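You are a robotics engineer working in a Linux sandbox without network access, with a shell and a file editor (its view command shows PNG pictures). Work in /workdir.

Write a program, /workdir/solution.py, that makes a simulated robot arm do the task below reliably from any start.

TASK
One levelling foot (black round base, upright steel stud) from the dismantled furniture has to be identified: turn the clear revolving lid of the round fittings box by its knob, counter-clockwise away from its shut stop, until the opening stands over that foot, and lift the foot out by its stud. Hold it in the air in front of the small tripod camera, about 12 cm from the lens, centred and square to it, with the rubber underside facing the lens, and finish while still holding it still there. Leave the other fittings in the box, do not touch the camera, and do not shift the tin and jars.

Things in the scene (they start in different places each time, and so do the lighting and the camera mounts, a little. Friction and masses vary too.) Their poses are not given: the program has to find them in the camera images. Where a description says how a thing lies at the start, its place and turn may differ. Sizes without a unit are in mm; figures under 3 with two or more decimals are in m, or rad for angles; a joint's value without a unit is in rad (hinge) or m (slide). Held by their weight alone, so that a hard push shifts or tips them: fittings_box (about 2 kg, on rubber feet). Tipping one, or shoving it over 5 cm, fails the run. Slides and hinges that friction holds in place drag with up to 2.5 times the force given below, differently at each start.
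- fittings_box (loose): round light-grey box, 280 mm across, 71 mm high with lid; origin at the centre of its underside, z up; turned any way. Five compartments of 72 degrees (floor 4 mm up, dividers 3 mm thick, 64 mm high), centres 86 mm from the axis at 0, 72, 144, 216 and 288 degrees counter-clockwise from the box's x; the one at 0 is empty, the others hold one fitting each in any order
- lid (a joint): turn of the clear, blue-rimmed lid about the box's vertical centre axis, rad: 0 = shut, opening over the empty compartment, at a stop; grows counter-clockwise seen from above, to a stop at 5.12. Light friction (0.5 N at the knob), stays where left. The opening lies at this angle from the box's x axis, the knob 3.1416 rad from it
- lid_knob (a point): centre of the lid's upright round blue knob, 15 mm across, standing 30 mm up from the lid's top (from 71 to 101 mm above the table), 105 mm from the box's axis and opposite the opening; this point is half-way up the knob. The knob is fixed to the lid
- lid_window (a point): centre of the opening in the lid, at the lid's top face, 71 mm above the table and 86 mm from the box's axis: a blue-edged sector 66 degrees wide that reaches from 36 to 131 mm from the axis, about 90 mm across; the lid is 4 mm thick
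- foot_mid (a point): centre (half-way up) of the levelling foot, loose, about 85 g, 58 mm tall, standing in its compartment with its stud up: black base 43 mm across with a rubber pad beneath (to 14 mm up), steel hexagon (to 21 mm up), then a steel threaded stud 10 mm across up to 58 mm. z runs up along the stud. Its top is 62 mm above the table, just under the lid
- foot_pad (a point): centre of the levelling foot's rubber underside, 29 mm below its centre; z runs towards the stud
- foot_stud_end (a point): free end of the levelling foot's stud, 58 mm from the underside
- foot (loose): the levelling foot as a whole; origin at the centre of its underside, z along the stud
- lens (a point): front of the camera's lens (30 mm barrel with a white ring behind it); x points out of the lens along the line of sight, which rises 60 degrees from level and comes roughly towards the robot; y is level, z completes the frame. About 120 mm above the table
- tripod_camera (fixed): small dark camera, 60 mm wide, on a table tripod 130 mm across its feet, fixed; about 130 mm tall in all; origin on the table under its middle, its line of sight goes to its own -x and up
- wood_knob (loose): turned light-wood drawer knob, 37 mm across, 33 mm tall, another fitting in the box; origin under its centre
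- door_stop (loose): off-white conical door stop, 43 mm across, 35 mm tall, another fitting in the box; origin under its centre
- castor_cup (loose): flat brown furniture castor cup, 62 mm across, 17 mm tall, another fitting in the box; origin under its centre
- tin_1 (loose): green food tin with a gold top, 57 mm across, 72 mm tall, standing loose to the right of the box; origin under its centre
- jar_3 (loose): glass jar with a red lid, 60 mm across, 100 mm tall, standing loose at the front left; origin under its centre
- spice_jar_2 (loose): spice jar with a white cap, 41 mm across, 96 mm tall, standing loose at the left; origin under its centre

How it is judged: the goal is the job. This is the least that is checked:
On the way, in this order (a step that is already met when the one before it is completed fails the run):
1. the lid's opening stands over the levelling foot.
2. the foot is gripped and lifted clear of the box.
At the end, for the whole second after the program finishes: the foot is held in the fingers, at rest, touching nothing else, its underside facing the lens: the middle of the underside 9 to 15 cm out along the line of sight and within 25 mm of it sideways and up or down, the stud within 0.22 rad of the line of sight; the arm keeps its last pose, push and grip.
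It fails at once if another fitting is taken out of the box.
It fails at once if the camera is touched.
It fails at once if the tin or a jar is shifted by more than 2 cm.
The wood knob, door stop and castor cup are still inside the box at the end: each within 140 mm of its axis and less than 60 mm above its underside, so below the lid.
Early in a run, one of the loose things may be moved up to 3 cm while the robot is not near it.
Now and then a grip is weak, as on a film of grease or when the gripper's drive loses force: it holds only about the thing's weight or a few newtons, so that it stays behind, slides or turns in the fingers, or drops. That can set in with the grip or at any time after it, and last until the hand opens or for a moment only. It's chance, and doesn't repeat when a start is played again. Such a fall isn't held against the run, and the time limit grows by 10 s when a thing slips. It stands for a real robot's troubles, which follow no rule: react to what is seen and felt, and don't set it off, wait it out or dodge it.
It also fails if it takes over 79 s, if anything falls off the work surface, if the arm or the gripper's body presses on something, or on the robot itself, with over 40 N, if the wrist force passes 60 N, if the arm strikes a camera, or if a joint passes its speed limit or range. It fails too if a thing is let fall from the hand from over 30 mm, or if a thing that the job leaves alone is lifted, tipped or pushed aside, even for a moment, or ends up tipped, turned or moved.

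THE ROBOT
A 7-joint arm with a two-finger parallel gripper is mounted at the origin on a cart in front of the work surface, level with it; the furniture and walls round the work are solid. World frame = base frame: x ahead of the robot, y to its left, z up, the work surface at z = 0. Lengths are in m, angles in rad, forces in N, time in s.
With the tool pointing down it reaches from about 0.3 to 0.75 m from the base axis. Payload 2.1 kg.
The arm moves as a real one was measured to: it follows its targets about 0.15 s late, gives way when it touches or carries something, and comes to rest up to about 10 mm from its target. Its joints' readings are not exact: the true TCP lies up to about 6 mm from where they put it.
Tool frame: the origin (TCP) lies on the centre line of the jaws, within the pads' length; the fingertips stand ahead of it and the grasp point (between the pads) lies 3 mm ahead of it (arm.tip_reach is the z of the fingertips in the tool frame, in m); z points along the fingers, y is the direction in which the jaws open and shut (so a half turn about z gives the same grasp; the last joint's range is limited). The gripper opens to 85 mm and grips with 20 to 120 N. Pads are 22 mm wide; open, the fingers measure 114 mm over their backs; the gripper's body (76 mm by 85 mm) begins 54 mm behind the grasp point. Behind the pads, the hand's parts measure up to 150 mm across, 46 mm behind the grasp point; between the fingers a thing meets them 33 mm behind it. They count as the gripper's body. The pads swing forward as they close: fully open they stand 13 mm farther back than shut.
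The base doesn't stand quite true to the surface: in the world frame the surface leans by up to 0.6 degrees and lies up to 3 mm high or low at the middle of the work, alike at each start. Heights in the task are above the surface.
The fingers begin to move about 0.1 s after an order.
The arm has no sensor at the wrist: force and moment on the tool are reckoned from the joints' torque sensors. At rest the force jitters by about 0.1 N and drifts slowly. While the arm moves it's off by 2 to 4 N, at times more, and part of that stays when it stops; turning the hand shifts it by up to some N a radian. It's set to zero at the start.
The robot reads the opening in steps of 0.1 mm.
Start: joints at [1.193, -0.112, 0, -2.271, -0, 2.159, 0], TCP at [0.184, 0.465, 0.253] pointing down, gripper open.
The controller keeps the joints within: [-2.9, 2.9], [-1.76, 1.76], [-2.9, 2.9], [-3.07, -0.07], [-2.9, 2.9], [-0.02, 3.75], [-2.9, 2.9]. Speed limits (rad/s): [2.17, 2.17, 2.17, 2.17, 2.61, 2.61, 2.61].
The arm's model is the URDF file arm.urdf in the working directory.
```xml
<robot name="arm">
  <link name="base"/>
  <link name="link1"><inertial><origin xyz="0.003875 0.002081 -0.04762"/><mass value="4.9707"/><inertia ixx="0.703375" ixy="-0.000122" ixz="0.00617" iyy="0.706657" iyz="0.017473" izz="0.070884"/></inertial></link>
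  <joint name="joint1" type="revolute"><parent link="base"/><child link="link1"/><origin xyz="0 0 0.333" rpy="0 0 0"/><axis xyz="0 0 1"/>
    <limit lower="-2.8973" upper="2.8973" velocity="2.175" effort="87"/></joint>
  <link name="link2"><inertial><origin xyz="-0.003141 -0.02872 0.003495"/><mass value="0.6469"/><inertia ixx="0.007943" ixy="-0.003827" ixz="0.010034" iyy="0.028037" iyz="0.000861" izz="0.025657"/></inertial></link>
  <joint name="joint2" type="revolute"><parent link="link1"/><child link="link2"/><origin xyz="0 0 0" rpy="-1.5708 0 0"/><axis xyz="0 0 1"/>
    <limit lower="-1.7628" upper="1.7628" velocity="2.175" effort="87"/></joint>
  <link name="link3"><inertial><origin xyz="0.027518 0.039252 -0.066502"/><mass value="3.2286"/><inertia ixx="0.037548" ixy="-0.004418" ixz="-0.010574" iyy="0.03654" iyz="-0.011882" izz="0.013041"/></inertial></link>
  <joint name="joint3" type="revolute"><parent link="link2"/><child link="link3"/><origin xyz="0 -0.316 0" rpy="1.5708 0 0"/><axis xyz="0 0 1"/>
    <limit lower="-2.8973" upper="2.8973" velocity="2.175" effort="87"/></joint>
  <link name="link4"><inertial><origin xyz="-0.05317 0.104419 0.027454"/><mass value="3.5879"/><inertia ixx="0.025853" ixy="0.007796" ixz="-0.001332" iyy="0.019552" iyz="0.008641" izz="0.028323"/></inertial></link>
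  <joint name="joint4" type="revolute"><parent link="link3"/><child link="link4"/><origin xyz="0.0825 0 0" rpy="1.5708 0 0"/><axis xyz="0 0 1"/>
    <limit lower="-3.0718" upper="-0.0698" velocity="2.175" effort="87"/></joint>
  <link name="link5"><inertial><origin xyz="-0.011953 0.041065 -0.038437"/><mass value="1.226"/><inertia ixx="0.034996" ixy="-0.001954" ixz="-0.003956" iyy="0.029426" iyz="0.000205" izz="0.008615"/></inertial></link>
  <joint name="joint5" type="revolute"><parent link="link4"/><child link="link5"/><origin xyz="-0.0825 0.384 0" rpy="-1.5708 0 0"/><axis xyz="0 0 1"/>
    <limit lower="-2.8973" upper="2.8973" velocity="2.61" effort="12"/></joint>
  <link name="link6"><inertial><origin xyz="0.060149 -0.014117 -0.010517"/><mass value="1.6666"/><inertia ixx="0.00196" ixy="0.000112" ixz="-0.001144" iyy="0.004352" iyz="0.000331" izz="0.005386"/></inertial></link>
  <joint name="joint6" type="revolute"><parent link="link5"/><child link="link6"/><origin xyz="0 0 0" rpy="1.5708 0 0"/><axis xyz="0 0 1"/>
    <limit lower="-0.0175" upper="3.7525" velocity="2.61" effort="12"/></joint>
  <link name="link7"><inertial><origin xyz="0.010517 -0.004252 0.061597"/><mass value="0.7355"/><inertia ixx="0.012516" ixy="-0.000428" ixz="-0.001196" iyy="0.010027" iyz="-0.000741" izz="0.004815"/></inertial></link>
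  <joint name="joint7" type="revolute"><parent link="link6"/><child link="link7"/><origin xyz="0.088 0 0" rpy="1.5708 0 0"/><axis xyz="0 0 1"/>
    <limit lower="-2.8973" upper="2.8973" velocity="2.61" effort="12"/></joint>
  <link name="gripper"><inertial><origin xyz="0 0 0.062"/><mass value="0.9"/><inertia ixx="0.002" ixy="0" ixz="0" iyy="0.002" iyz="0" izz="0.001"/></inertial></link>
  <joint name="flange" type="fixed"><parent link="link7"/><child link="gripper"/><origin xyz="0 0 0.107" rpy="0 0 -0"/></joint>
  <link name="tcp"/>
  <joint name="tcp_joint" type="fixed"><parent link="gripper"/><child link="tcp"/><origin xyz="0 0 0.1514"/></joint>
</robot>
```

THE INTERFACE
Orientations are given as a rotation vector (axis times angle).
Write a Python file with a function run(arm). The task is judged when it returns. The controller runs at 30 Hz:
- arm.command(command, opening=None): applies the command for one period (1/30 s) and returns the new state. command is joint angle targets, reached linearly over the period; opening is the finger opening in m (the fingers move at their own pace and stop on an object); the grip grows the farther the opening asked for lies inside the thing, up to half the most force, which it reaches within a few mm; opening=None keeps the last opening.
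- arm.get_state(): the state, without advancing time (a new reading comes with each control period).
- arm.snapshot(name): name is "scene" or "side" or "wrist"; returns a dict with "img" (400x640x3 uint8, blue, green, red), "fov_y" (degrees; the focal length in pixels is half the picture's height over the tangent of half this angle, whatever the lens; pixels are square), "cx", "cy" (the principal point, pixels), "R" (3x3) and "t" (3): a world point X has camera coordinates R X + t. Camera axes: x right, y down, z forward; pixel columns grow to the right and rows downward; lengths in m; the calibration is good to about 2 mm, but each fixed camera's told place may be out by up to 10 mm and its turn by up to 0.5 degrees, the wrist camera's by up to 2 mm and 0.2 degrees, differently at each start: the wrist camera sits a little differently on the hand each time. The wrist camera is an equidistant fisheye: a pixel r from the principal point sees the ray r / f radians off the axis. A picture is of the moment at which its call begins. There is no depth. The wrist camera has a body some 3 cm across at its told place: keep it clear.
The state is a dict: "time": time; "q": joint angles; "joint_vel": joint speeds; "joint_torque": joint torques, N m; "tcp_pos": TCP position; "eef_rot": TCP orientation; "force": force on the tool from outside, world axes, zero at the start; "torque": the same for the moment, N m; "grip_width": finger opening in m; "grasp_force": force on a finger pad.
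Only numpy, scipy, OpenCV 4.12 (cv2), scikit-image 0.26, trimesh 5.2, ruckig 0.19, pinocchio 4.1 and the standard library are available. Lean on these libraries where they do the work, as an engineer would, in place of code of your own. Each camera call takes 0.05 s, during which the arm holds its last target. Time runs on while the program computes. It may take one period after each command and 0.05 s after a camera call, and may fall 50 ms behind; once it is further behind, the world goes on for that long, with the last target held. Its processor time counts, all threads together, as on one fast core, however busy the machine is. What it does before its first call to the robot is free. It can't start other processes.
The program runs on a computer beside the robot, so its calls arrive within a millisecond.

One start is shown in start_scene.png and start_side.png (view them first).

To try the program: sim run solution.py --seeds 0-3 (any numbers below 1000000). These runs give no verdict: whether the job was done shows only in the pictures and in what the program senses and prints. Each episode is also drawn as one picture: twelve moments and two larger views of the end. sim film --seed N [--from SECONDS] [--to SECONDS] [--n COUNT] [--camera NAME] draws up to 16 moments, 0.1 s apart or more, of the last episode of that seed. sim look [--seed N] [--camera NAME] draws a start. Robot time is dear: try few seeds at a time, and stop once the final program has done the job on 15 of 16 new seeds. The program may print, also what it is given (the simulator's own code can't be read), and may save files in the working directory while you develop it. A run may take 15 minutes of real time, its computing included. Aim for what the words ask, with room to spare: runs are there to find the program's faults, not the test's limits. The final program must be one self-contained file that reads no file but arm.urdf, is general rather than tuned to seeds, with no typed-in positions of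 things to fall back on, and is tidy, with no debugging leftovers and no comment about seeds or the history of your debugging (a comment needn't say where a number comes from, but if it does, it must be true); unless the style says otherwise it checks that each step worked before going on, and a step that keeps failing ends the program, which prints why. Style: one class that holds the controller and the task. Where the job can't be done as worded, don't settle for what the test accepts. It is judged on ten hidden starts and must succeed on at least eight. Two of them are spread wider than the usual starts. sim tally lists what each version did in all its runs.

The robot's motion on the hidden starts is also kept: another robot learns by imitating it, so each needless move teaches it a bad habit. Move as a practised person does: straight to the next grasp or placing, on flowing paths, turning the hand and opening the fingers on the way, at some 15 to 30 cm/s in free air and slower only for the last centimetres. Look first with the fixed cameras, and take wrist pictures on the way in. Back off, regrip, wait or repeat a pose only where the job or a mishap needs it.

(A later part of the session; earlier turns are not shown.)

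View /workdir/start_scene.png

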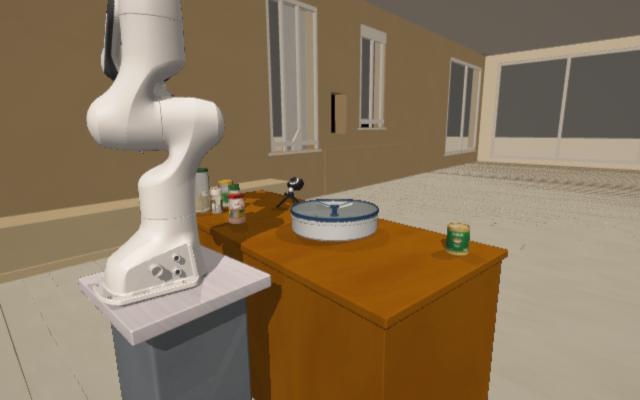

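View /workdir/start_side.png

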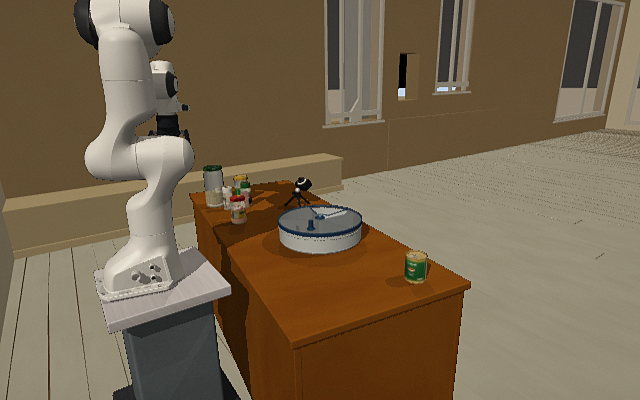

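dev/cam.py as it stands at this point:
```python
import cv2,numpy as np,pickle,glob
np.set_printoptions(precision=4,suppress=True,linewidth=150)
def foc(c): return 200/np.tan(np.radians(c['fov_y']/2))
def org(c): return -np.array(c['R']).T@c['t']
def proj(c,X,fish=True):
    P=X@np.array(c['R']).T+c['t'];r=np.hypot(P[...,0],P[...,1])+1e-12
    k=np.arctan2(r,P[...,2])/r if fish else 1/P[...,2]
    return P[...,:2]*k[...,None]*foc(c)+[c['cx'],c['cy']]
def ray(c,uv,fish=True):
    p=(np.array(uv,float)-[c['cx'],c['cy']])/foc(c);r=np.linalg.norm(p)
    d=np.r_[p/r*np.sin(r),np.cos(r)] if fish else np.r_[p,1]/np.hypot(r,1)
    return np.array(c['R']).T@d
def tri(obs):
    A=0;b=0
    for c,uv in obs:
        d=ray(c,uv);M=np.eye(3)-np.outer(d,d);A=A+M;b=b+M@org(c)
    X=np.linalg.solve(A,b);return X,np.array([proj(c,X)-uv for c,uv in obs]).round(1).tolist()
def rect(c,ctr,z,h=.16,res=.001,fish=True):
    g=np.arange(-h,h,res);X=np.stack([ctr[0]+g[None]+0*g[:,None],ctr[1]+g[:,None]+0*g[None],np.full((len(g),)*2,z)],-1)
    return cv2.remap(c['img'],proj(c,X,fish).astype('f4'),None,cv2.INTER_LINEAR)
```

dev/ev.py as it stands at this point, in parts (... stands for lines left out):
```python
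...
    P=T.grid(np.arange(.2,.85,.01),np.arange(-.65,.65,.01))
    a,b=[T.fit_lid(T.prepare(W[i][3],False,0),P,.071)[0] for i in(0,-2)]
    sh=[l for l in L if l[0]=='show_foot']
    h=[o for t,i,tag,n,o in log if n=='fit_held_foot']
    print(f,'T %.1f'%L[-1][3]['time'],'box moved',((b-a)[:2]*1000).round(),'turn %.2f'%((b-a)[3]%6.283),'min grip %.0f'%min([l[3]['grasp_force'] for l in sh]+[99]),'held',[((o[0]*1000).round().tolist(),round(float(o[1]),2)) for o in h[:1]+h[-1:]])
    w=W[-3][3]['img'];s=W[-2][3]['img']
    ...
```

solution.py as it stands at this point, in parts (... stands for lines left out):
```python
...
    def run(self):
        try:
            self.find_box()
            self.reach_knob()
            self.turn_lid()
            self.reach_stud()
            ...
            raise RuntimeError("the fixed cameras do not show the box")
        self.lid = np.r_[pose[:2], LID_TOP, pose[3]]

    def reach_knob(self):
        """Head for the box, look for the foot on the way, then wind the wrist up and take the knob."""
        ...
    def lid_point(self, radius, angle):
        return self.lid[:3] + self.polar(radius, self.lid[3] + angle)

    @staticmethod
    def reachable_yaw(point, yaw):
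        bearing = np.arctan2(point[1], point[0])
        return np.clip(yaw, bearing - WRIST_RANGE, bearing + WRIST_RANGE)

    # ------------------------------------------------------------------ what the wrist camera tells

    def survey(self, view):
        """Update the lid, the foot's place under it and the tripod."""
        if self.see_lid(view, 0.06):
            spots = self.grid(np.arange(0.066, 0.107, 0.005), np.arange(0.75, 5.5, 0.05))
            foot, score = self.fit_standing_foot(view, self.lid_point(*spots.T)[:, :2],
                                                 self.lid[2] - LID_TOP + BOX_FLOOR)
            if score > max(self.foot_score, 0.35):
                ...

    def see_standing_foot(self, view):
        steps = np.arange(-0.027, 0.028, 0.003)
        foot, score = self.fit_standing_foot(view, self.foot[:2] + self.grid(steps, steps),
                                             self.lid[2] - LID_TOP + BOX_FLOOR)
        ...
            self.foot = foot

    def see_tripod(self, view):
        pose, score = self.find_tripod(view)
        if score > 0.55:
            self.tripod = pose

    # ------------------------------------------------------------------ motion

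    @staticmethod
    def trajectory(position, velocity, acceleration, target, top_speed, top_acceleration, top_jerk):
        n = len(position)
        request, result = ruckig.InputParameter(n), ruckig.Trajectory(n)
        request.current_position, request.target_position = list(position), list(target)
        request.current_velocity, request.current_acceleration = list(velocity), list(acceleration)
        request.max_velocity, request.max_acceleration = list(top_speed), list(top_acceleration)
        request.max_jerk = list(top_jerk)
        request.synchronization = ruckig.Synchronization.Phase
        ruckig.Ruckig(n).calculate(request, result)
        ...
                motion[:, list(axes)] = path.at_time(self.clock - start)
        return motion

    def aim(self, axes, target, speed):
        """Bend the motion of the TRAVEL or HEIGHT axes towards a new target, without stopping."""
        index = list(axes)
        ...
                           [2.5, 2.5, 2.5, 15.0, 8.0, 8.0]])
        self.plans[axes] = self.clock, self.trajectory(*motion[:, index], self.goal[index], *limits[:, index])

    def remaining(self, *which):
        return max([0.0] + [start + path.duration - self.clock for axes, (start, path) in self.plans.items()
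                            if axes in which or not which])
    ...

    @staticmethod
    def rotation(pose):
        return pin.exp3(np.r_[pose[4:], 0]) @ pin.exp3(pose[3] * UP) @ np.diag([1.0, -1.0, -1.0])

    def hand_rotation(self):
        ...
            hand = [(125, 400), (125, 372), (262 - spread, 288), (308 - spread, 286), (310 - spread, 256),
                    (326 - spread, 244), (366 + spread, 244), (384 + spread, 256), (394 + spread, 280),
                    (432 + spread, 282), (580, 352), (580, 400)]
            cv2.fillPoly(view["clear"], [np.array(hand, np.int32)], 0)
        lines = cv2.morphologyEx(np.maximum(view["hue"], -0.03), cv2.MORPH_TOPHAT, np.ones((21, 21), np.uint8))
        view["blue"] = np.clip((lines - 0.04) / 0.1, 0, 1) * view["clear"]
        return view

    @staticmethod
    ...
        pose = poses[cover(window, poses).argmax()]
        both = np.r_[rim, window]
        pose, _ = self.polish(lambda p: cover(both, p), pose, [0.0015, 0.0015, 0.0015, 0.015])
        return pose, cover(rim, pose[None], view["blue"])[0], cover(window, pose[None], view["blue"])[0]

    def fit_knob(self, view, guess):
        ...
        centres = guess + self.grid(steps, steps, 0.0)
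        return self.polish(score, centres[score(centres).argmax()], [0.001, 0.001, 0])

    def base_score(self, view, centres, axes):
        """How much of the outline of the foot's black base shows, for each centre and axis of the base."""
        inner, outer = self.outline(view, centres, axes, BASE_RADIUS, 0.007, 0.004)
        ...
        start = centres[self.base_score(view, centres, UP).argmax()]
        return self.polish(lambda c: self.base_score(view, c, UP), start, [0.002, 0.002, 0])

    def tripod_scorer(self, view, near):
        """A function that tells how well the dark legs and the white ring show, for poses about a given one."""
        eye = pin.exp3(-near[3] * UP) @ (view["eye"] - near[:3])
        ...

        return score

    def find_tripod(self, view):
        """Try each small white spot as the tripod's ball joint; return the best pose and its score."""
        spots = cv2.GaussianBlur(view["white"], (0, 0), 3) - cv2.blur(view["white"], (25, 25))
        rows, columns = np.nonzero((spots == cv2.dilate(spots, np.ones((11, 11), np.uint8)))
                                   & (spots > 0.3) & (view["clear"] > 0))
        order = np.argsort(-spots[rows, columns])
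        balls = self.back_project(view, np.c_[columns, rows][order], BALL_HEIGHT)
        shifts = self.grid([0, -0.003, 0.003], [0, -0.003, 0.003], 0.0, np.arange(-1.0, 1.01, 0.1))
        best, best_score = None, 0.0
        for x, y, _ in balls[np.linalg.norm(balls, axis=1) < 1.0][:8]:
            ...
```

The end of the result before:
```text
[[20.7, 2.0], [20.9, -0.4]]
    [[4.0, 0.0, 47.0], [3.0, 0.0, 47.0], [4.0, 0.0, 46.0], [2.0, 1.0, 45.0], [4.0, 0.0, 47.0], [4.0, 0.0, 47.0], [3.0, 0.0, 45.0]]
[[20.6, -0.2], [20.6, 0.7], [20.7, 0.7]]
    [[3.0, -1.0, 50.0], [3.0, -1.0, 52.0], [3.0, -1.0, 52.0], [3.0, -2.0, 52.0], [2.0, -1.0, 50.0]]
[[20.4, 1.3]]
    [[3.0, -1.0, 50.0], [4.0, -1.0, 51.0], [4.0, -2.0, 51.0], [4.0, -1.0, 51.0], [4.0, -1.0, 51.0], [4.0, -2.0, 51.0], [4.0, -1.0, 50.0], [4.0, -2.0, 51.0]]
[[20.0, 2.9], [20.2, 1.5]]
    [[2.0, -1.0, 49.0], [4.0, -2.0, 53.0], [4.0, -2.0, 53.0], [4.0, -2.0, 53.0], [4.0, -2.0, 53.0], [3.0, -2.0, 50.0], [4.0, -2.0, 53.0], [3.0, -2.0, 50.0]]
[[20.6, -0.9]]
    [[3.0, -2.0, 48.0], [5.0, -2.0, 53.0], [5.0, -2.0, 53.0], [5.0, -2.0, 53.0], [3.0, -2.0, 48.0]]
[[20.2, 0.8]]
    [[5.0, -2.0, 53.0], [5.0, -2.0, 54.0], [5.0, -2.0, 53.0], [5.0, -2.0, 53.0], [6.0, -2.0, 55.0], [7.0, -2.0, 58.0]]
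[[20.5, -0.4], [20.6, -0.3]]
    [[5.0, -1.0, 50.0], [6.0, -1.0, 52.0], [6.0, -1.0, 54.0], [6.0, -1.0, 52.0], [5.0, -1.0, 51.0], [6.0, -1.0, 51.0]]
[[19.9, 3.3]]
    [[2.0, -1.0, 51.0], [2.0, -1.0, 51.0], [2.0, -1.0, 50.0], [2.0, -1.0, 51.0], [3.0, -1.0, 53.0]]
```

```bash
cd /workdir; cp solution.py dev/v1.py; python - <<'E'
s=open('solution.py').read()
head='''"""Turn the lid of the fittings box, lift out the levelling foot and show its underside to the tripod camera.

The fixed cameras give the box's rough place. Everything else comes from wrist pictures taken on the move, to
which small models of the lid, the foot and the tripod are fitted; the nearest pictures count most, since they
share the arm's own errors of position. Lengths are in m, angles in rad.
"""
from collections import deque

import cv2
import numpy as np
import pinocchio as pin
import ruckig
from scipy.optimize import minimize

cv2.setNumThreads(1)

UP = np.array([0.0, 0.0, 1.0])
POINTING_DOWN = np.diag([1.0, -1.0, -1.0])

# The box.
LID_TOP, BOX_FLOOR, RIM_RADIUS, LID_TRAVEL = 0.071, 0.004, 0.1423, 5.12
WINDOW_INNER, WINDOW_OUTER, WINDOW_MID, WINDOW_HALF = 0.036, 0.132, 0.086, 0.576
KNOB_ORBIT, KNOB_HEIGHT, KNOB_WIDTH, KNOB_COLLAR = 0.105, 0.030, 0.015, 0.0135
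COMPARTMENT = 2 * np.pi / 5

# The foot. Its place is the point of its axis where the base is widest; lengths along the axis start there.
BASE_RADIUS, BASE_DEPTH, STUD_END, STUD_WIDTH = 0.0207, 0.007, 0.051, 0.010
GRIP_ALONG = 0.025                        # where the fingertips take the standing foot
LYING_SLOPE, LYING_HEIGHT = -0.31, 0.021  # the slope of its axis and the height of its place when it lies

# The tripod camera, in the tripod's frame.
BALL_HEIGHT, TRIPOD_TOP = 0.077, 0.135
HEAD = np.array([0.028, 0.0, 0.100])
LENS = np.array([0.0205, 0.0, 0.119])
SIGHT = np.array([-0.5, 0.0, 0.866])
SHOW_DISTANCE = 0.12

# The arm follows its targets like a set of damped springs with dry friction.
PERIOD, LAG, SHUTTER = 1 / 30, 0.075, 0.05
JOINT_STIFFNESS = np.array([40, 30, 50, 25, 35, 25, 10.0])
JOINT_DAMPING = np.array([5.7, 6.8, 6.1, 5.7, 3.4, 2.3, 1.1])
HAND_STIFFNESS, HAND_DAMPING = np.repeat([750, 15.0], 3), np.repeat([39, 2.0], 3)
FRICTION = np.array([0.95, 1.4, 0.8, 0.7, 0.85, 0.8, 0.4])
SAG = 1.7                                 # N
JOINT_LOW = np.array([-2.9, -1.76, -2.9, -3.07, -2.9, -0.02, -2.9]) + 0.05
JOINT_HIGH = np.array([2.9, 1.76, 2.9, -0.07, 2.9, 3.75, 2.9]) - 0.05
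WRIST_RANGE = 2.6

# A hand pose is (x, y, z, yaw, tilt about world x, tilt about world y); with no tilt the hand points down.
TRAVEL, HEIGHT = (0, 1, 3, 4, 5), (2,)
READY_OPENING = 0.030
FIRM_GRIP = 15.0                          # N
LOOK_HEIGHT, CARRY_HEIGHT, HOP = 0.25, 0.22, 0.085
MOST_MISHAPS = 6


class FootInspection:
    """The task, the arm's controller and the reading of the pictures."""

    def __init__(self, arm):
        self.arm = arm
        self.model = pin.buildModelFromUrdf("arm.urdf")
        self.data = self.model.createData()
        self.tcp, self.flange = self.model.getFrameId("tcp"), self.model.getFrameId("gripper")
        self.state = arm.get_state()
        self.joints = np.array(self.state["q"])
        self.history = deque([(self.state["time"], self.joints)], maxlen=8)
        self.speed, self.trim = np.zeros(7), np.zeros(7)
        self.opening = READY_OPENING
        self.clock, self.lead, self.last_look = 0.0, 0.0, 0.0
        x_axis = self.hand_rotation()[:, 0]
        self.goal = np.r_[self.state["tcp_pos"], np.arctan2(x_axis[1], x_axis[0]), 0, 0]
        self.plans = {}
        self.mishaps = 0

        self.lid = None               # x, y, height of its top, angle of the window
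        self.shut_angle = None        # the window's angle before the lid is first turned
        self.lid_turned = False
        self.knob = None              # the middle of the knob's collar
        self.tripod = None            # x, y, z, turn
        self.foot, self.foot_axis = None, UP
        self.foot_angle = None        # the window's angle that puts it over the foot
        self.foot_score = 0.0
        self.held, self.held_pitch = None, 0.0   # the foot's place in the tool frame and its turn between the pads
        self.held_seen = None

    # ------------------------------------------------------------------ the task

    def run(self):
        try:
            self.find_box()
            self.spot_foot()
            while not self.next_step():
                pass
            print("Done: the foot is held in front of the lens.")
        except RuntimeError as reason:
            self.stop()
            self.run_for(self.remaining())
            print("Stopped:", reason)

    def next_step(self):
        """Do what the foot's present situation calls for; true when the job is done."""
        if self.foot_covered():
            self.turn_lid()
            return False
        standing = self.foot_axis[2] > 0.9
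        if standing and self.pick_standing() and self.show_foot():
            return True
        if not standing and self.pick_lying():
            self.set_down(self.free_place_on_lid())
        if not self.foot_covered():
            self.find_foot_again()
        return False

    def mishap(self, what):
        """Note a step that did not work, and give up when there have been too many. Always false."""
        self.mishaps += 1
        if self.mishaps >= MOST_MISHAPS:
            raise RuntimeError(f"too many mishaps; the last: {what}")
        print(f"Mishap at {self.state['time']:.1f} s: {what}")
        self.stop()
        return False

    def find_box(self):
        """A first, rough pose of the lid from the fixed cameras."""
        places = self.grid(np.arange(0.2, 0.85, 0.01), np.arange(-0.65, 0.65, 0.01))
        fits = [self.fit_lid(self.picture(name), places, LID_TOP) for name in ("side", "scene")]
        pose, rim, _ = max(fits, key=lambda fit: fit[1] + fit[2])
        if rim < 0.3:
            raise RuntimeError("the fixed cameras do not show the box")
        self.lid = np.r_[pose[:2], LID_TOP, pose[3]]
        self.shut_angle = pose[3]

    def spot_foot(self):
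        """Head for the box until the foot shows through the lid; this usually happens well before arriving."""
        for twist in (0.0, -1.2):
            arrived = False
            while not arrived:
                yaw = self.bearing(self.lid) + twist
                self.aim(TRAVEL, np.r_[self.lid[:2] + self.polar(0.04, yaw)[:2], yaw, 0, 0], 0.28, slack=0.01)
                self.run_for(0.3)
                arrived = self.remaining() == 0
                self.survey(self.look())
                if self.foot_score > (0.38 if arrived else 0.48):
                    return
        raise RuntimeError("the foot cannot be seen in the box")

    def turn_lid(self):
        """Take the knob, with the wrist wound up far enough for the turn, and bring the window over the foot."""
        self.rise(self.lid[2] + HOP, self.lid[2] + KNOB_HEIGHT)
        self.knob = self.lid_point(KNOB_ORBIT, np.pi)
        turn = self.foot_angle - self.lid[3]
        yaw = self.reachable_yaw(self.lid_point(KNOB_ORBIT, np.pi + turn), self.planned()[0, 3] + turn) - turn
        yaw = self.reachable_yaw(self.knob, yaw, margin=0.15)
        seen = []

        def target():
            return np.r_[self.knob + (self.arm.tip_reach + 0.009) * UP, yaw, 0, 0]

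        def watch(view):
            self.survey(view)
            seen.append(self.see_knob(view))
            return True

        if not self.come_down(target, self.lid[2] + KNOB_HEIGHT + 0.011, watch, lambda: any(seen)):
            return
        if self.grip(KNOB_WIDTH - 0.002, 0.0003):
            self.sweep(self.foot_angle - self.lid[3])
        else:
            self.mishap("the fingers missed the knob")
        self.release()

    def sweep(self, turn):
        """Carry the knob round its circle, the hand turning with it and yielding outwards and upwards."""
        centre = np.r_[self.lid[:2], self.state["tcp_pos"][2]]
        offset = self.state["tcp_pos"] - centre
        start, radius, yaw = self.bearing(offset), np.linalg.norm(offset), self.goal[3]
        path = self.trajectory([0], [0], [0], [turn], [1.6], [2.5], [10.0])
        give, turned = np.zeros(2), 0.0
        self.trim[:] = 0
        self.lid_turned = True
        for t in np.arange(PERIOD, path.duration + LAG, PERIOD):
            asked = path.at_time(min(t, path.duration))[0][0]
            self.hold(np.r_[centre + self.polar(radius + give[0], start + asked, give[1]), yaw + asked, 0, 0])
            self.step(free=False)
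            offset = self.state["tcp_pos"] - centre
            give += 0.1 * (np.clip([np.hypot(*offset[:2]) - radius, offset[2]], -0.008, 0.008) - give)
            turned += self.wrap(self.bearing(offset) - start - turned)
            if not self.touching(0.0003):
                self.mishap("the knob slipped out of the fingers")
                break
            if abs(path.at_time(np.clip(t - LAG, 0, path.duration))[0][0] - turned) > 0.12:
                self.hold(np.r_[self.state["tcp_pos"], yaw + turned, 0, 0])
                if abs(turn - turned) > 0.3:
                    self.mishap("the lid will not turn")
                else:
                    self.foot_angle = self.lid[3] + turned
                break
        self.lid[3] += turned

    def pick_standing(self):
        """Come down round the stud of the standing foot and grip it."""
        in_box = self.foot_in_box()
        hover = self.lid[2] + 0.008 if in_box else TRIPOD_TOP + 0.01
        self.rise(self.lid[2] + HOP, self.lid[2] + KNOB_HEIGHT)
        reach = GRIP_ALONG + self.arm.tip_reach
        yaws = self.reachable_yaw(self.foot, self.planned()[0, 3] + np.array([0, *np.outer(np.arange(1, 7), [-1, 1]).flat]) * 0.26)
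        choice, seen = [0], []

        def options():
            return [np.r_[self.foot + reach * UP, yaw, 0, 0] for yaw in yaws]

        def watch(view):
            self.see_lid(view, 0.015)
            if self.foot_covered():
                return self.mishap("the window is not over the foot")
            seen.append(self.see_foot(view))
            if seen[-1] and self.clearance(options()[choice[0]]) < 0.003:
                choice[0] = self.roomiest(options())
            return True

        choice[0] = self.roomiest(options())
        if not self.come_down(lambda: options()[choice[0]], hover, watch, lambda: any(seen)):
            return False
        self.held, self.held_pitch, self.held_seen = np.array([0, 0, reach]), 0.0, None
        return self.grip_stud()

    def grip_stud(self):
        """Close on the stud; a grip that feels weak is opened and made afresh."""
        while self.grip(0.0, 0.004):
            if self.state["grasp_force"] > FIRM_GRIP:
                return True
            self.mishap("the grip on the stud is weak")
            self.release()
        self.mishap("the fingers missed the stud")
        self.release()
        return False

    def show_foot(self):
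        """Lift the foot out and bring its underside onto the line of sight, watching the grip all the way."""
        home, yaw = self.foot.copy(), self.goal[3]
        clear_of = (self.lid[2] + 0.012 if self.foot_in_box() else TRIPOD_TOP) + BASE_DEPTH + self.held[2]
        if self.foot_in_box():
            inwards = (self.lid_point(WINDOW_MID, 0) - self.foot)[:2]
            inwards *= max(0.0, 1 - 0.016 / max(np.linalg.norm(inwards), 1e-6))
            self.aim(TRAVEL, np.r_[self.goal[:2] + inwards, self.goal[3:]], 0.1)
        if self.tripod is None:
            self.rise(LOOK_HEIGHT, TRIPOD_TOP + 0.05)
            self.scan(self.see_tripod, [self.polar(0.5, angle) for angle in (0.5, 0.0, -0.5, 1.0)], "tripod camera")
        shifts, resting_since = 0, None
        while True:
            goal = self.show_pose(yaw)
            lifted = self.planned()[0, 2] > clear_of
            self.aim(HEIGHT, goal[[2]], 0.2)
            if lifted:
                self.aim(TRAVEL, goal[list(TRAVEL)], 0.25)
            self.step()
            if not self.touching(0.004):
                self.foot = self.state["tcp_pos"].copy() if lifted else home
                return self.mishap("the foot slipped out of the fingers")
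            weak = self.state["grasp_force"] < FIRM_GRIP
            resting_since = (resting_since or self.clock) if lifted and self.remaining() == 0 else None
            arrived = resting_since is not None and self.clock - resting_since > 0.15
            on_the_way = resting_since is None and self.remaining() > 0.2 and self.clock - self.last_look > 0.4
            if lifted and (arrived or on_the_way):
                view = self.look()
                self.see_tripod(view, slack=0.008 if arrived else 0.003)
                shifted = self.see_held_foot(view)
                shifts += shifted
                if arrived and not shifted and np.allclose(self.show_pose(yaw), goal):
                    if np.linalg.norm(self.state["tcp_pos"] - goal[:3]) < 0.006:
                        return True
                    if self.clock - resting_since > 2.0:
                        raise RuntimeError("the arm cannot reach the place in front of the lens")
            by_the_tip = self.held[2] - STUD_END > self.arm.tip_reach - 0.008
            if (weak and (shifts or not lifted)) or shifts >= 3 or by_the_tip or abs(self.held_pitch) > 0.5:
                self.mishap("the grip on the foot is failing")
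                self.set_down(self.free_place_on_lid() if lifted else home - BASE_DEPTH * UP)
                return False

    def show_pose(self, yaw):
        """The hand pose that puts the held foot on the line of sight, square to the lens."""
        lens, ahead = self.place(np.array([LENS, LENS + SIGHT]), self.tripod[None])[0]
        sight = ahead - lens
        place = lens + (SHOW_DISTANCE + BASE_DEPTH) * sight
        return self.hand_pose(place, self.held, sight, self.reachable_yaw(place, yaw, margin=-0.15), -self.held_pitch)

    # ------------------------------------------------------------------ after a slip

    def find_foot_again(self):
        """Look down where the foot was last, then round about, until it is seen at rest."""
        self.opening = READY_OPENING
        centre = self.foot.copy()

        def at_rest(view):
            before = None
            for _ in range(8):
                self.see_lid(view, 0.02)
                place, axis, score = self.find_loose_foot(view)
                if score < 0.55:
                    return False
                if before is not None and np.linalg.norm(place + STUD_END * axis - before) < 0.004:
                    self.foot, self.foot_axis = place, axis
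                    return True
                before = place + STUD_END * axis
                self.run_for(0.15)
                view = self.look()
            return False

        if self.foot_in_box():
            self.rise(self.lid[2] + HOP, self.lid[2] + HOP)
            if at_rest(self.look()):
                return
        self.rise(LOOK_HEIGHT, TRIPOD_TOP)
        around = self.polar(0.14, self.bearing(centre) + np.array([1, 2, 3, 0]) * np.pi / 2)
        self.scan(at_rest, [centre, *(centre + around), self.lid[:3]], "foot")

    def scan(self, found, places, name):
        """Look straight down on one place after another until found(view) is true."""
        for place in places:
            place = self.polar(np.clip(np.hypot(*place[:2]), 0.33, 0.68), self.bearing(place))
            yaw = self.reachable_yaw(place, self.planned()[0, 3])
            self.aim(TRAVEL, np.r_[place[:2] + self.polar(0.03, yaw)[:2], yaw, 0, 0], 0.25)
            self.run_for(self.remaining())
            if found(self.look()):
                return
        raise RuntimeError(f"the {name} cannot be found")

    def pick_lying(self):
        """Grip the stud of the foot lying on its side, the hand leaning over the stud's end as far as there is room."""
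        bearing = self.bearing(self.foot)

        def pose(lean, back=0.0):
            yaw = self.reachable_yaw(self.foot, bearing + self.wrap(self.bearing(self.foot_axis) - bearing), 0.15)
            stud = self.foot + (0.035 - 0.008 * lean) * self.foot_axis
            depth = (stud[2] - (self.foot[2] - LYING_HEIGHT) - 0.001 - 0.011 * np.sin(lean)) / np.cos(lean)
            return self.hand_pose(stud, np.array([0, 0, self.arm.tip_reach - depth + back]), UP, yaw, -lean)

        def watch(view):
            self.see_foot(view)
            return True

        leans = (0.6, 0.4, 0.2, 0.0)
        lean = leans[self.roomiest([pose(lean) for lean in leans])]
        if not self.come_down(lambda: pose(lean, 0.03), TRIPOD_TOP + 0.01, watch):
            return False
        self.move_straight(pose(lean))
        to_tool = self.hand_rotation().T
        self.held = to_tool @ (self.foot - self.state["tcp_pos"]) * [1, 0, 1]
        self.held_pitch = lean + LYING_SLOPE - np.pi / 2
        return self.grip_stud()

    def set_down(self, spot):
        """Stand the held foot on a spot, as nearly upright as the hand can bring it; from there it rights itself."""
        pitch = np.clip(-self.held_pitch, -0.87, 0.87)
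        askew = abs(pitch + self.held_pitch)
        place = spot + (BASE_DEPTH * np.cos(askew) + BASE_RADIUS * np.sin(askew) - 0.001) * UP
        yaw = self.bearing(spot) if pitch > 0.5 else self.reachable_yaw(spot, self.planned()[0, 3])
        pose = self.hand_pose(place, self.held, UP, yaw, pitch)
        away = np.linalg.norm(self.planned()[0, :2] - pose[:2]) > 0.03
        if away:
            self.rise(CARRY_HEIGHT, TRIPOD_TOP + 0.02)

        def still_held(_):
            self.foot = self.state["tcp_pos"].copy()
            return self.touching(0.004) or self.mishap("the foot slipped out of the fingers")

        hover = pose[2] - self.arm.tip_reach + (KNOB_HEIGHT + 0.01 if away else 0.0)
        if self.come_down(lambda: pose, hover, still_held, lambda: True, landing=True):
            self.foot, self.foot_axis = spot + BASE_DEPTH * UP, UP
            self.release()
            self.run_for(askew)

    def free_place_on_lid(self):
        places = self.lid_point(0.09, np.array([-1.7, 1.7]))
        return places[np.linalg.norm(places - self.state["tcp_pos"], axis=1).argmin()]

    # ------------------------------------------------------------------ moves shared by the steps

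    def come_down(self, target, hover, watch, sure=lambda: True, landing=False):
        """Travel to a pose that wrist pictures keep refining; the fingertips sink below hover only when over it.

        False if watch(view) calls the move off, if the thing is never seen for sure, or if the hand meets something
        (which, when landing, just ends the move)."""
        hover += self.arm.tip_reach
        sinking, free_force, deadline = False, None, self.clock + 8.0
        while not sinking or self.remaining() > 0:
            goal = target()
            self.aim(TRAVEL, goal[list(TRAVEL)], 0.25)
            above = self.state["tcp_pos"][2] - hover
            aside = np.linalg.norm(self.state["tcp_pos"][:2] - goal[:2])
            if self.remaining(TRAVEL) < 0.45 and aside < 0.005 + 0.4 * max(above, 0) and sure():
                sinking = True
            if sinking:
                self.aim(HEIGHT, goal[[2]], 0.16)
            elif self.remaining(TRAVEL) < 0.25 + above / 0.16:
                self.aim(HEIGHT, [hover], 0.16)
            if self.remaining() > 0 or sure():
                deadline = min(deadline + PERIOD * (self.remaining() > 0), self.clock + 1.0)
            if not sinking and self.clock > deadline:
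                return self.mishap("what was to be gripped is not under the hand")
            if (above > 0 or not sinking) and self.clock - self.last_look > 0.33 and not watch(self.look()):
                return False
            self.step()
            if above > 0 or free_force is None:
                free_force = self.state["force"][2]
            elif self.state["force"][2] - free_force > (6.0 if landing else 12.0):
                self.hold(np.r_[self.state["tcp_pos"], self.planned()[0, 3:]])
                return landing or self.mishap("the hand met something on its way down")
        return True

    def rise(self, height, over):
        """Start going up to a height, and go on once the fingertips are higher than over."""
        self.aim(HEIGHT, [max(height, self.goal[2])], 0.2)
        while self.planned()[0, 2] - self.arm.tip_reach < over and self.remaining(HEIGHT) > 0:
            self.step()

    def move_straight(self, pose):
        self.aim(TRAVEL + HEIGHT, pose[list(TRAVEL + HEIGHT)], 0.06)
        self.run_for(self.remaining() + LAG)
        self.hold(pose)

    def grip(self, opening, least):
        """Close the fingers; true if something stops them at least this far short of the opening asked for."""
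        self.opening = opening
        for _ in range(30):
            before = self.state["grip_width"]
            self.step(free=before > 0.025)
            if before < READY_OPENING - 0.005 and before - self.state["grip_width"] < 0.0004:
                break
        return self.touching(least) and self.state["grip_width"] < 0.022

    def touching(self, least):
        return self.state["grip_width"] > self.opening + least

    def release(self):
        self.opening = READY_OPENING
        for _ in range(15):
            self.step(free=False)
            if self.state["grip_width"] > 0.019:
                break

    # ------------------------------------------------------------------ the layout of the things

    def lid_point(self, radius, angle):
        return self.lid[:3] + self.polar(radius, self.lid[3] + angle)

    def foot_in_box(self):
        return np.linalg.norm(self.foot[:2] - self.lid[:2]) < RIM_RADIUS and self.foot[2] < self.lid[2]

    def foot_covered(self):
        return self.foot_in_box() and abs(self.foot_angle - self.lid[3]) > 0.15

    def clearance(self, pose):
        """The least distance from the part-open hand, at a pose and on its way down, to the box and the tripod."""
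        sections = [(0.011, 0.023, 0.021), (0.014, 0.031, -0.014), (0.019, 0.062, -0.043), (0.038, 0.043, -0.051),
                    (0.038, 0.062, -0.075), (0.038, 0.043, -0.120)]
        border = self.grid(np.linspace(-1, 1, 5), np.linspace(-1, 1, 5), 1.0)
        points = np.r_[np.concatenate([border * section for section in sections]), [[-0.098, 0.015, -0.105]]]
        points = pose[:3] + points @ self.rotation(pose).T
        offset = points - self.lid[:3]
        radius, angle = np.hypot(*offset[:, :2].T), np.arctan2(offset[:, 1], offset[:, 0])
        compartment = self.shut_angle + COMPARTMENT * np.round((self.lid[3] - self.shut_angle) / COMPARTMENT) - 0.05
        sideways = np.minimum(WINDOW_HALF - np.abs(self.wrap(angle - self.lid[3])),
                              COMPARTMENT / 2 - np.abs(self.wrap(angle - compartment)))
        in_window = np.min([radius * sideways, radius - WINDOW_INNER, WINDOW_OUTER - radius], axis=0)
        gaps = [np.max([in_window, radius - RIM_RADIUS - 0.003, offset[:, 2]], axis=0)]
        posts = [(self.lid_point(KNOB_ORBIT, np.pi) + KNOB_HEIGHT * UP, KNOB_WIDTH / 2)]
        if self.tripod is not None:
            legs = self.grid([0.02, 0.033, 0.046, 0.06], np.array([0, 2, 4]) * np.pi / 3)
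            tops = np.r_[[[HEAD[0], 0, TRIPOD_TOP], [0, 0, BALL_HEIGHT + 0.01]], self.polar(*legs.T, 0.07 - legs[:, 0])]
            posts += zip(self.place(tops + 0.008 * UP, self.tripod[None])[0], [0.048, 0.024] + [0.013] * len(legs))
        gaps += [np.maximum(np.hypot(*(points - top)[:, :2].T) - size, points[:, 2] - top[2]) for top, size in posts]
        return np.min(gaps)

    def roomiest(self, poses):
        """The index of the first of the poses with room to spare, or else of the one with the most room."""
        gaps = []
        for pose in poses:
            gaps.append(self.clearance(pose))
            if gaps[-1] > 0.005:
                break
        if max(gaps) < (-0.012 if self.foot_in_box() else -0.004):
            raise RuntimeError("there is no room for the hand where the foot lies")
        return int(np.argmax(gaps))

    @staticmethod
    def bearing(point):
        return np.arctan2(point[1], point[0])

    @staticmethod
    def wrap(angle):
        return (angle + np.pi) % (2 * np.pi) - np.pi

    def reachable_yaw(self, point, yaw, margin=0.0):
        """The nearest yaw that the last joint can give the hand at a point."""
        return np.clip(yaw, self.bearing(point) - WRIST_RANGE - margin, self.bearing(point) + WRIST_RANGE + margin)

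    def hand_pose(self, point, tool_point, up, yaw, pitch):
        """The pose with tool_point at point and the hand pointing against up, then pitched about the jaws' axis."""
        def tilt_to(direction):
            axis = np.cross(UP, direction)
            return axis / np.sinc(np.arccos(np.clip(direction[2], -1, 1)) / np.pi)

        rotation = self.rotation(np.r_[0, 0, 0, yaw, tilt_to(up)[:2]]) @ pin.exp3(np.array([0, pitch, 0.0]))
        tilt = tilt_to(-rotation[:, 2])
        yaw += self.wrap(self.bearing(pin.exp3(-tilt) @ rotation[:, 0]) - yaw)
        return np.r_[point - rotation @ tool_point, yaw, tilt[:2]]

    # ------------------------------------------------------------------ what the wrist camera tells

    def survey(self, view):
        """Update the lid, the foot's place under it and the tripod."""
        if self.see_lid(view, 0.06) and not self.lid_turned:
            spots = self.grid(np.arange(0.056, 0.117, 0.005), np.arange(0.75, 5.5, 0.05))
            foot, score = self.fit_standing_foot(view, self.lid_point(*spots.T)[:, :2],
                                                 self.lid[2] - LID_TOP + BOX_FLOOR)
            if score > max(0.85 * self.foot_score, 0.35):
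                turn = (self.bearing(foot - self.lid[:3]) - self.lid[3]) % (2 * np.pi)
                self.foot, self.foot_score = foot, max(score, self.foot_score)
                self.foot_angle = self.lid[3] + min(turn, LID_TRAVEL)
        self.see_tripod(view)

    def see_lid(self, view, span):
        steps = np.arange(-span, span + 1e-6, 0.005)
        pose, rim, window = self.fit_lid(view, self.lid[:2] + self.grid(steps, steps), self.lid[2])
        if rim < 0.33 or abs(pose[2] - LID_TOP) > 0.015:
            return False
        self.lid[:3] = pose[:3]
        if window > 0.6:
            self.see_window_at(pose[3])
        return True

    def see_window_at(self, angle):
        if self.lid_turned:
            self.lid[3] = self.shut_angle + (angle - self.shut_angle + 0.6) % (2 * np.pi) - 0.6
        else:
            self.lid[3] += self.wrap(angle - self.lid[3])
            self.shut_angle = self.lid[3]

    def see_knob(self, view):
        knob, score = self.fit_knob(view, self.lid_point(KNOB_ORBIT, np.pi))
        if score > 0.45:
            self.knob = knob
            self.see_window_at(self.bearing(self.lid[:3] - knob))
        return score > 0.45

    def see_foot(self, view):
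        """Refine the pose of the foot that the hand is heading for."""
        if self.foot_axis[2] > 0.9:
            steps = np.arange(-0.03, 0.031, 0.003)
            floor = self.lid[2] - LID_TOP + BOX_FLOOR if self.foot_in_box() else self.foot[2] - BASE_DEPTH
            (place, score), axis = self.fit_standing_foot(view, self.foot[:2] + self.grid(steps, steps), floor), UP
        else:
            place, axis, score = self.fit_lying_foot(view, self.foot)
        if score > 0.5:
            self.foot, self.foot_axis = place, axis
        return score > 0.5

    def see_held_foot(self, view):
        """Update how the foot sits in the fingers; true if it has slid or turned since the last picture."""
        place, pitch, score = self.fit_held_foot(view)
        if score < 0.2:
            return False
        eye = self.hand_rotation().T @ (view["eye"] - self.state["tcp_pos"])
        before, tolerance = (self.held, 0.006) if self.held_seen is None else (self.held_seen, 0.0025)
        sideways = np.linalg.norm(np.cross(place - before, before - eye)) / np.linalg.norm(before - eye)
        shifted = sideways > tolerance or abs(place[2] - before[2]) > 0.012
        if shifted:
            self.held, self.held_pitch = place * [1, 0, 1], pitch if abs(pitch) > 0.08 else 0.0
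        if shifted or self.held_seen is None:
            self.held_seen = place
        return shifted

    def see_tripod(self, view, slack=0.0):
        """Update the tripod's pose, unless the new one differs by less than slack at the place of showing."""
        pose, score = self.find_tripod(view)
        if score > 0.55 and (self.tripod is None or np.abs((pose - self.tripod) * [1, 1, 1, 0.08]).max() > slack):
            self.tripod = pose
        return score > 0.55

'''
body=s[s.index('    # ------------------------------------------------------------------ motion'):]
def rep(a,b):
    global body
    assert body.count(a)==1,a
    body=body.replace(a,b)
rep('def aim(self, axes, target, speed):','def aim(self, axes, target, speed, slack=3e-4):')
rep('atol=3e-4','atol=slack')
rep('    def remaining(self','''    def stop(self):
        """Slow the hand down along its present course."""
        pose, velocity, _ = self.planned()
        pose = pose + 0.35 * velocity
        self.aim(TRAVEL, pose[list(TRAVEL)], 0.28)
        self.aim(HEIGHT, pose[[2]], 0.2)

    def remaining(self''')
rep('np.diag([1.0, -1.0, -1.0])','POINTING_DOWN')
rep("torque = (FRICTION * np.tanh(speed / 0.01) + damping @ speed + inertia @ acceleration + SAG * flange[2] + self.trim)","torque = inertia @ acceleration + damping @ speed + FRICTION * np.tanh(speed / 0.01) + SAG * flange[2] + self.trim")
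rep('''            cv2.fillPoly(view["clear"], [np.array(hand, np.int32)], 0)
''','''            cv2.fillPoly(view["clear"], [np.array(hand, np.int32)], 0)
            if opening > 0.02:
                view["clear"][240:325, int(352 - spread):int(334 + spread)] = 1
''')
rep('''        return pose, cover(rim, pose[None], view["blue"])[0], cover(window, pose[None], view["blue"])[0]''','''        in_sight = max(cover(window, pose[None], view["clear"])[0], 0.55)
        return pose, cover(rim, pose[None], view["blue"])[0], cover(window, pose[None], view["blue"])[0] / in_sight''')
a=body.index('    def base_score');b=body.index('    def tripod_scorer')
body=body[:a]+'''    def base_score(self, view, places, axes, contrast=0.4):
        """How much of the outline of the foot's black base shows, for each place and axis of the foot."""
        inner, outer = self.outline(view, places, axes, BASE_RADIUS, BASE_DEPTH - 0.001, 0.0005)
        deeper = inner + 0.25 * (inner.mean(1, keepdims=True) - inner)
        dark = np.maximum(self.sample(view["light"], inner), self.sample(view["light"], deeper) - 0.15)
        redder = np.maximum(self.sample(view["hue"], outer), -0.15) - self.sample(view["hue"], inner)
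        step = self.sample(view["light"], outer) - dark - 5 * np.maximum(redder, 0)
        usable = (self.sample(view["clear"], inner) * self.sample(view["clear"], outer)
                  * (1 - self.sample(view["blue"], inner)))
        return (np.tanh(np.maximum(step, 0) / contrast) * usable).mean(1)

    def stud_score(self, view, places, axes):
        """How well the grey stud stands out from what lies on both sides of it."""
        axes = np.broadcast_to(axes, places.shape)
        side = np.cross(axes, places - view["eye"])
        side *= 0.008 / (np.linalg.norm(side, axis=1, keepdims=True) + 1e-9)
        stud = places[:, None] + np.linspace(0.018, STUD_END - 0.003, 8)[:, None] * axes[:, None]
        pixels = [self.project(view, stud + k * side[:, None]) for k in (0, -1, 1)]
        light, hue = (np.array([self.sample(view[layer], p) for p in pixels]) for layer in ("light", "hue"))
        contrast = (np.abs(light[1:] - light[0]) + 2 * np.abs(hue[1:] - hue[0])).min(0)
        grey = np.abs(hue[0]) < 0.2
        return (np.tanh(contrast / 0.3) * grey * self.sample(view["clear"], pixels[0])).mean(1)

    def fit_standing_foot(self, view, spots, floor):
        """The place of the standing foot, searched for at the given spots, and its score."""
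        places = np.c_[spots, np.full(len(spots), floor + BASE_DEPTH)]
        start = places[self.base_score(view, places, UP).argmax()]
        return self.polish(lambda p: self.base_score(view, p, UP), start, [0.002, 0.002, 0])

    def fit_lying_foot(self, view, guess):
        """The place and axis of the foot lying on its side near a guess, and its score."""
        def axes(poses):
            return self.polar(np.cos(LYING_SLOPE), poses[:, 3], np.sin(LYING_SLOPE))

        def score(poses):
            return (0.7 * self.base_score(view, poses[:, :3], axes(poses))
                    + 0.3 * self.stud_score(view, poses[:, :3], axes(poses)))

        steps = np.arange(-0.012, 0.0121, 0.003)
        poses = np.r_[guess, 0] + self.grid(steps, steps, 0.0, np.arange(0, 2 * np.pi, 0.2))
        pose, best = self.polish(score, poses[score(poses).argmax()], [0.0015, 0.0015, 0, 0.08])
        return pose[:3], axes(pose[None])[0], best

    def find_loose_foot(self, view):
        """Try each black spot as the foot, standing or lying on the table, on the lid or in the open compartment."""
        black = -view["light"] - 3 * np.maximum(np.abs(view["hue"]) - 0.12, 0)
        spots = cv2.GaussianBlur(np.where(view["clear"] > 0, black, np.median(black)), (0, 0), 9)
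        pixels = self.peaks(spots, np.median(black) + 0.4, view)[:6]
        table, steps = self.lid[2] - LID_TOP, np.arange(-0.015, 0.0151, 0.003)
        fits = [(None, None, 0.0)]
        for floor in (table, table + BOX_FLOOR, self.lid[2]):
            for guess in self.back_project(view, pixels, floor + 0.015):
                over_box = np.linalg.norm((guess - self.lid[:3])[:2]) < RIM_RADIUS
                if over_box == (floor == table) or np.linalg.norm(guess) > 0.85:
                    continue
                place, score = self.fit_standing_foot(view, guess[:2] + self.grid(steps, steps), floor)
                fits.append((place, UP, 0.7 * score + 0.3 * self.stud_score(view, place[None], UP)[0]))
                fits.append(self.fit_lying_foot(view, np.r_[guess[:2], floor + LYING_HEIGHT]))
        return max(fits, key=lambda fit: fit[2])

    def fit_held_foot(self, view):
        """The held foot's place in the tool frame, its turn between the pads, and its score."""
        rotation, origin = self.hand_rotation(), self.state["tcp_pos"]
        head = self.place(HEAD[None], self.tripod[None])[0, 0]
        size = 0.036 * view["f"] / np.linalg.norm(head - view["eye"])
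        clear = cv2.circle(view["clear"].copy(), self.project(view, head).astype(int).tolist(), int(size), 0, -1)
        view = dict(view, clear=clear)

        def pitch(places):
            return np.arctan2(places[:, 0] - 0.002, places[:, 2] - 0.011)

        def score(places):
            axes = -np.c_[np.sin(pitch(places)), np.zeros(len(places)), np.cos(pitch(places))]
            return self.base_score(view, origin + places @ rotation.T, axes @ rotation.T, contrast=1.0)

        places = self.grid(np.arange(-0.036, 0.021, 0.002), 0.0, np.arange(0.032, 0.075, 0.003))
        place, best = self.polish(score, places[score(places).argmax()], [0.001, 0.001, 0.002])
        return place, pitch(place[None])[0], best

'''+body[b:]
rep('''        rows, columns = np.nonzero((spots == cv2.dilate(spots, np.ones((11, 11), np.uint8)))
                                   & (spots > 0.3) & (view["clear"] > 0))
        order = np.argsort(-spots[rows, columns])
        balls = self.back_project(view, np.c_[columns, rows][order], BALL_HEIGHT)
''','''        balls = self.back_project(view, self.peaks(spots, 0.3, view), BALL_HEIGHT)
''')
rep('''    @staticmethod
    def place(''','''    @staticmethod
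    def peaks(image, least, view):
        """The pixels of an image's local maxima outside the hand, the highest first."""
        rows, columns = np.nonzero((image == cv2.dilate(image, np.ones((11, 11), np.uint8)))
                                   & (image > least) & (view["clear"] > 0))
        return np.c_[columns, rows][np.argsort(-image[rows, columns])]

    @staticmethod
    def place(''')
open('solution.py','w').write(head+body)
E
cat > dev/replay.py <<'E'
import sys,time;sys.path.insert(0,'.')
from cam import *
import solution as S
T=S.FootInspection.__new__(S.FootInspection)
for f in sorted(glob.glob('data/run*'))[1:9]:
    L,W,log=pickle.load(open(f,'rb'));a=[];b=[];c=[];d=[]
    T.tripod=[o[0] for t,i,tag,n,o in log if n=='find_tripod' and o[1]>.55][-1]
    for t,i,tag,n,o in log:
        if i<2: continue
        T.state=W[i][2];v=T.prepare(W[i][3],True,T.state['grip_width'])
        if n=='fit_lid':
            g=np.arange(-.03,.031,.005);l,r,w=T.fit_lid(v,o[0][:2]+T.grid(g,g),.071);T.lid=l;d.append('%.2f/%.2f'%(r,w))
        if n=='fit_standing_foot':
            a.append('%.2f>%.2f'%(o[1],T.fit_standing_foot(v,o[0][None,:2],o[0][2]-.007)[1]))
            if tag!='reach_knob':t0=time.time();lo=T.find_loose_foot(v),time.time()-t0
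        if n=='fit_knob': c.append('%.2f'%T.fit_knob(v,o[0])[1])
        if n=='fit_held_foot': p=T.fit_held_foot(v);b.append('%s %.2f'%((p[0]*1000).round().astype(int).tolist(),p[2]))
    print(f);print('  lid',*d);print('  foot',*a);print('  knob',*c);print('  held',*b);print('  loose',lo)
E
OMP_NUM_THREADS=1 python dev/replay.py
```

```text
data/run_1799217463211189266.pkl
  lid 0.23/0.43 0.51/0.92 0.77/0.99 0.96/1.00 0.89/0.99 0.83/0.94 0.64/0.73 0.51/0.58 0.54/0.76 0.64/0.91 0.60/0.95 0.58/0.99
  foot 0.22>0.23 0.41>0.38 0.62>0.67 0.73>0.84 0.88>0.88 0.88>0.88 0.78>0.85 0.53>0.59 0.73>0.70 0.89>0.91 0.85>0.88
  knob 1.07 0.92 0.86 0.73
  held [4, 0, 53] 0.28 [4, 0, 53] 0.36 [1, 1, 42] 0.39 [-1, 2, 38] 0.14 [4, 0, 52] 0.25 [0, 1, 39] 0.28 [2, 0, 45] 0.29
  loose ((array([ 0.492 , -0.039 ,  0.0095]), array([0., 0., 1.]), np.float64(0.8930475950241088)), 0.4352915287017822)
data/run_1799217468080299639.pkl
  lid 0.00/0.00 0.21/0.32 0.48/0.52 0.70/0.95 0.95/1.00 0.79/1.00 0.86/1.00 0.69/0.84 0.58/0.79 0.56/0.73 0.60/0.79 0.67/1.00 0.54/1.00
  foot 0.32>0.33 0.29>0.29 0.43>0.52 0.64>0.75 0.87>0.87 0.84>0.87 0.79>0.86 0.57>0.76 0.93>0.96 0.99>1.00 0.86>0.89
  knob 0.04 0.79 0.77
  held [-1, 0, 42] 0.41 [1, -1, 48] 0.39 [0, -1, 47] 0.39 [1, -1, 49] 0.30 [1, -1, 48] 0.33
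  loose ((array([ 0.6458, -0.1413,  0.0095]), array([0., 0., 1.]), np.float64(0.8456682205200194)), 0.388256311416626)
data/run_1799217468175742167.pkl
  lid 0.00/0.00 0.12/0.16 0.37/0.41 0.68/0.93 0.92/0.97 0.85/0.99 0.82/0.92 0.85/0.95 0.81/0.97 0.69/0.86 0.62/0.77 0.71/0.78 0.69/0.78 0.63/1.00
  foot 0.22>0.16 0.27>0.26 0.42>0.53 0.81>0.83 0.86>0.87 0.82>0.84 0.41>0.63 0.38>0.42 0.62>0.66 0.80>0.95 0.89>0.91
  knob 0.95 0.96 0.86
  held [0, -1, 45] 0.47 [0, -1, 46] 0.51 [0, -1, 45] 0.49 [0, -1, 45] 0.51 [0, 0, 45] 0.52 [1, -1, 46] 0.42 [-1, -1, 43] 0.41 [-1, -1, 43] 0.43
  loose ((array([ 0.4441, -0.2467,  0.0093]), array([0., 0., 1.]), np.float64(0.8533338338136672)), 0.5064268112182617)
data/run_1799217485694072307.pkl
  lid 0.00/0.00 0.00/0.00 0.25/0.34 0.48/0.62 0.74/0.93 0.95/0.94 0.72/0.97 0.85/0.99 0.71/0.97 0.60/0.73 0.52/0.69 0.60/0.76 0.66/1.00 0.50/0.99
  foot 0.34>0.39 0.30>0.28 0.40>0.45 0.83>0.86 0.85>0.86 0.83>0.86 0.80>0.86 0.30>0.31 0.77>0.84 0.99>1.00 0.88>0.92
  knob 0.02 0.89 0.95
  held [0, -1, 45] 0.46 [0, -1, 45] 0.50 [0, -1, 45] 0.53 [0, -1, 45] 0.50 [0, -1, 44] 0.36 [0, -1, 44] 0.37 [0, -1, 45] 0.40 [-1, -1, 37] 0.38
  loose ((array([ 0.5425, -0.322 ,  0.0234]), array([-0.1166, -0.9452, -0.3051]), np.float64(0.8956549167633057)), 0.3527848720550537)
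data/run_1799217494830551952.pkl
  lid 0.21/0.41 0.39/0.55 0.82/0.93 0.99/0.99 0.52/0.89 0.32/0.37 0.44/0.41 0.54/0.76 0.58/0.65 0.62/0.67 0.71/0.74 0.60/0.85
  foot 0.57>0.62 0.67>0.75 0.58>0.65 0.27>0.24 0.26>0.27 0.25>0.21 0.46>0.58 0.74>0.84 0.91>0.93
  knob 0.97 1.01 0.66 0.80 0.90
  held [1, -1, 42] 0.45 [0, -1, 41] 0.45 [0, -1, 41] 0.41 [0, -1, 40] 0.40 [-1, -1, 34] 0.28
  loose ((array([ 0.4494, -0.0528,  0.0087]), array([0., 0., 1.]), np.float64(0.8635737776756286)), 0.39504384994506836)
data/run_1799217497187830458.pkl
  lid 0.00/0.00 0.15/0.29 0.45/0.41 0.68/0.87 0.98/0.96 0.62/0.99 0.48/0.41 0.49/0.33 0.46/0.28 0.54/0.37 0.65/0.81 0.60/1.00
  foot 0.30>0.22 0.53>0.55 0.84>0.87 0.86>0.88 0.32>0.69 0.32>0.38 0.00>0.00 0.09>0.09 0.21>0.41 0.89>0.89
  knob 1.02 0.93 0.88 0.88
  held [1, -1, 47] 0.47 [0, -1, 42] 0.45 [1, -1, 43] 0.46 [2, -1, 49] 0.47 [0, -1, 39] 0.37 [0, -1, 40] 0.30
  loose ((array([ 0.5324, -0.0781,  0.0121]), array([0., 0., 1.]), np.float64(0.8492494344711303)), 0.38074421882629395)
data/run_1799217498631894221.pkl
  lid 0.12/0.20 0.33/0.41 0.62/0.80 0.95/0.98 0.98/0.99 0.82/1.00 0.81/0.88 0.68/0.78 0.77/0.78 0.69/0.84 0.68/1.00
  foot 0.18>0.17 0.24>0.35 0.54>0.59 0.79>0.81 0.76>0.80 0.52>0.69 0.80>0.76 0.93>0.93 0.92>0.92
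  knob 0.92 0.87
  held [1, 0, 42] 0.43 [1, 0, 40] 0.44 [2, 0, 46] 0.41 [1, 0, 39] 0.33 [2, 0, 41] 0.39 [0, 0, 37] 0.42
  loose ((array([ 0.6505, -0.0624,  0.0108]), array([0., 0., 1.]), np.float64(0.8401219010353088)), 0.44278693199157715)
data/run_1799217525907125500.pkl
  lid 0.25/0.63 0.47/0.85 0.76/0.94 0.97/0.99 0.76/0.98 0.66/0.97 0.85/0.97 0.60/0.70 0.51/0.61 0.62/0.99 0.65/1.00 0.48/0.91
  foot 0.30>0.30 0.38>0.39 0.55>0.74 0.86>0.85 0.85>0.85 0.59>0.81 0.83>0.87 0.19>0.20 0.72>0.77 0.99>0.97 0.75>0.84
  knob 1.05 1.03 0.37 0.88
  held [0, 0, 46] 0.48 [-1, 0, 43] 0.52 [0, 0, 48] 0.51 [0, 0, 49] 0.38 [-1, 0, 42] 0.37
  loose ((array([ 0.6172, -0.0527,  0.0103]), array([0., 0., 1.]), np.float64(0.8009552001953124)), 0.4039621353149414)
```

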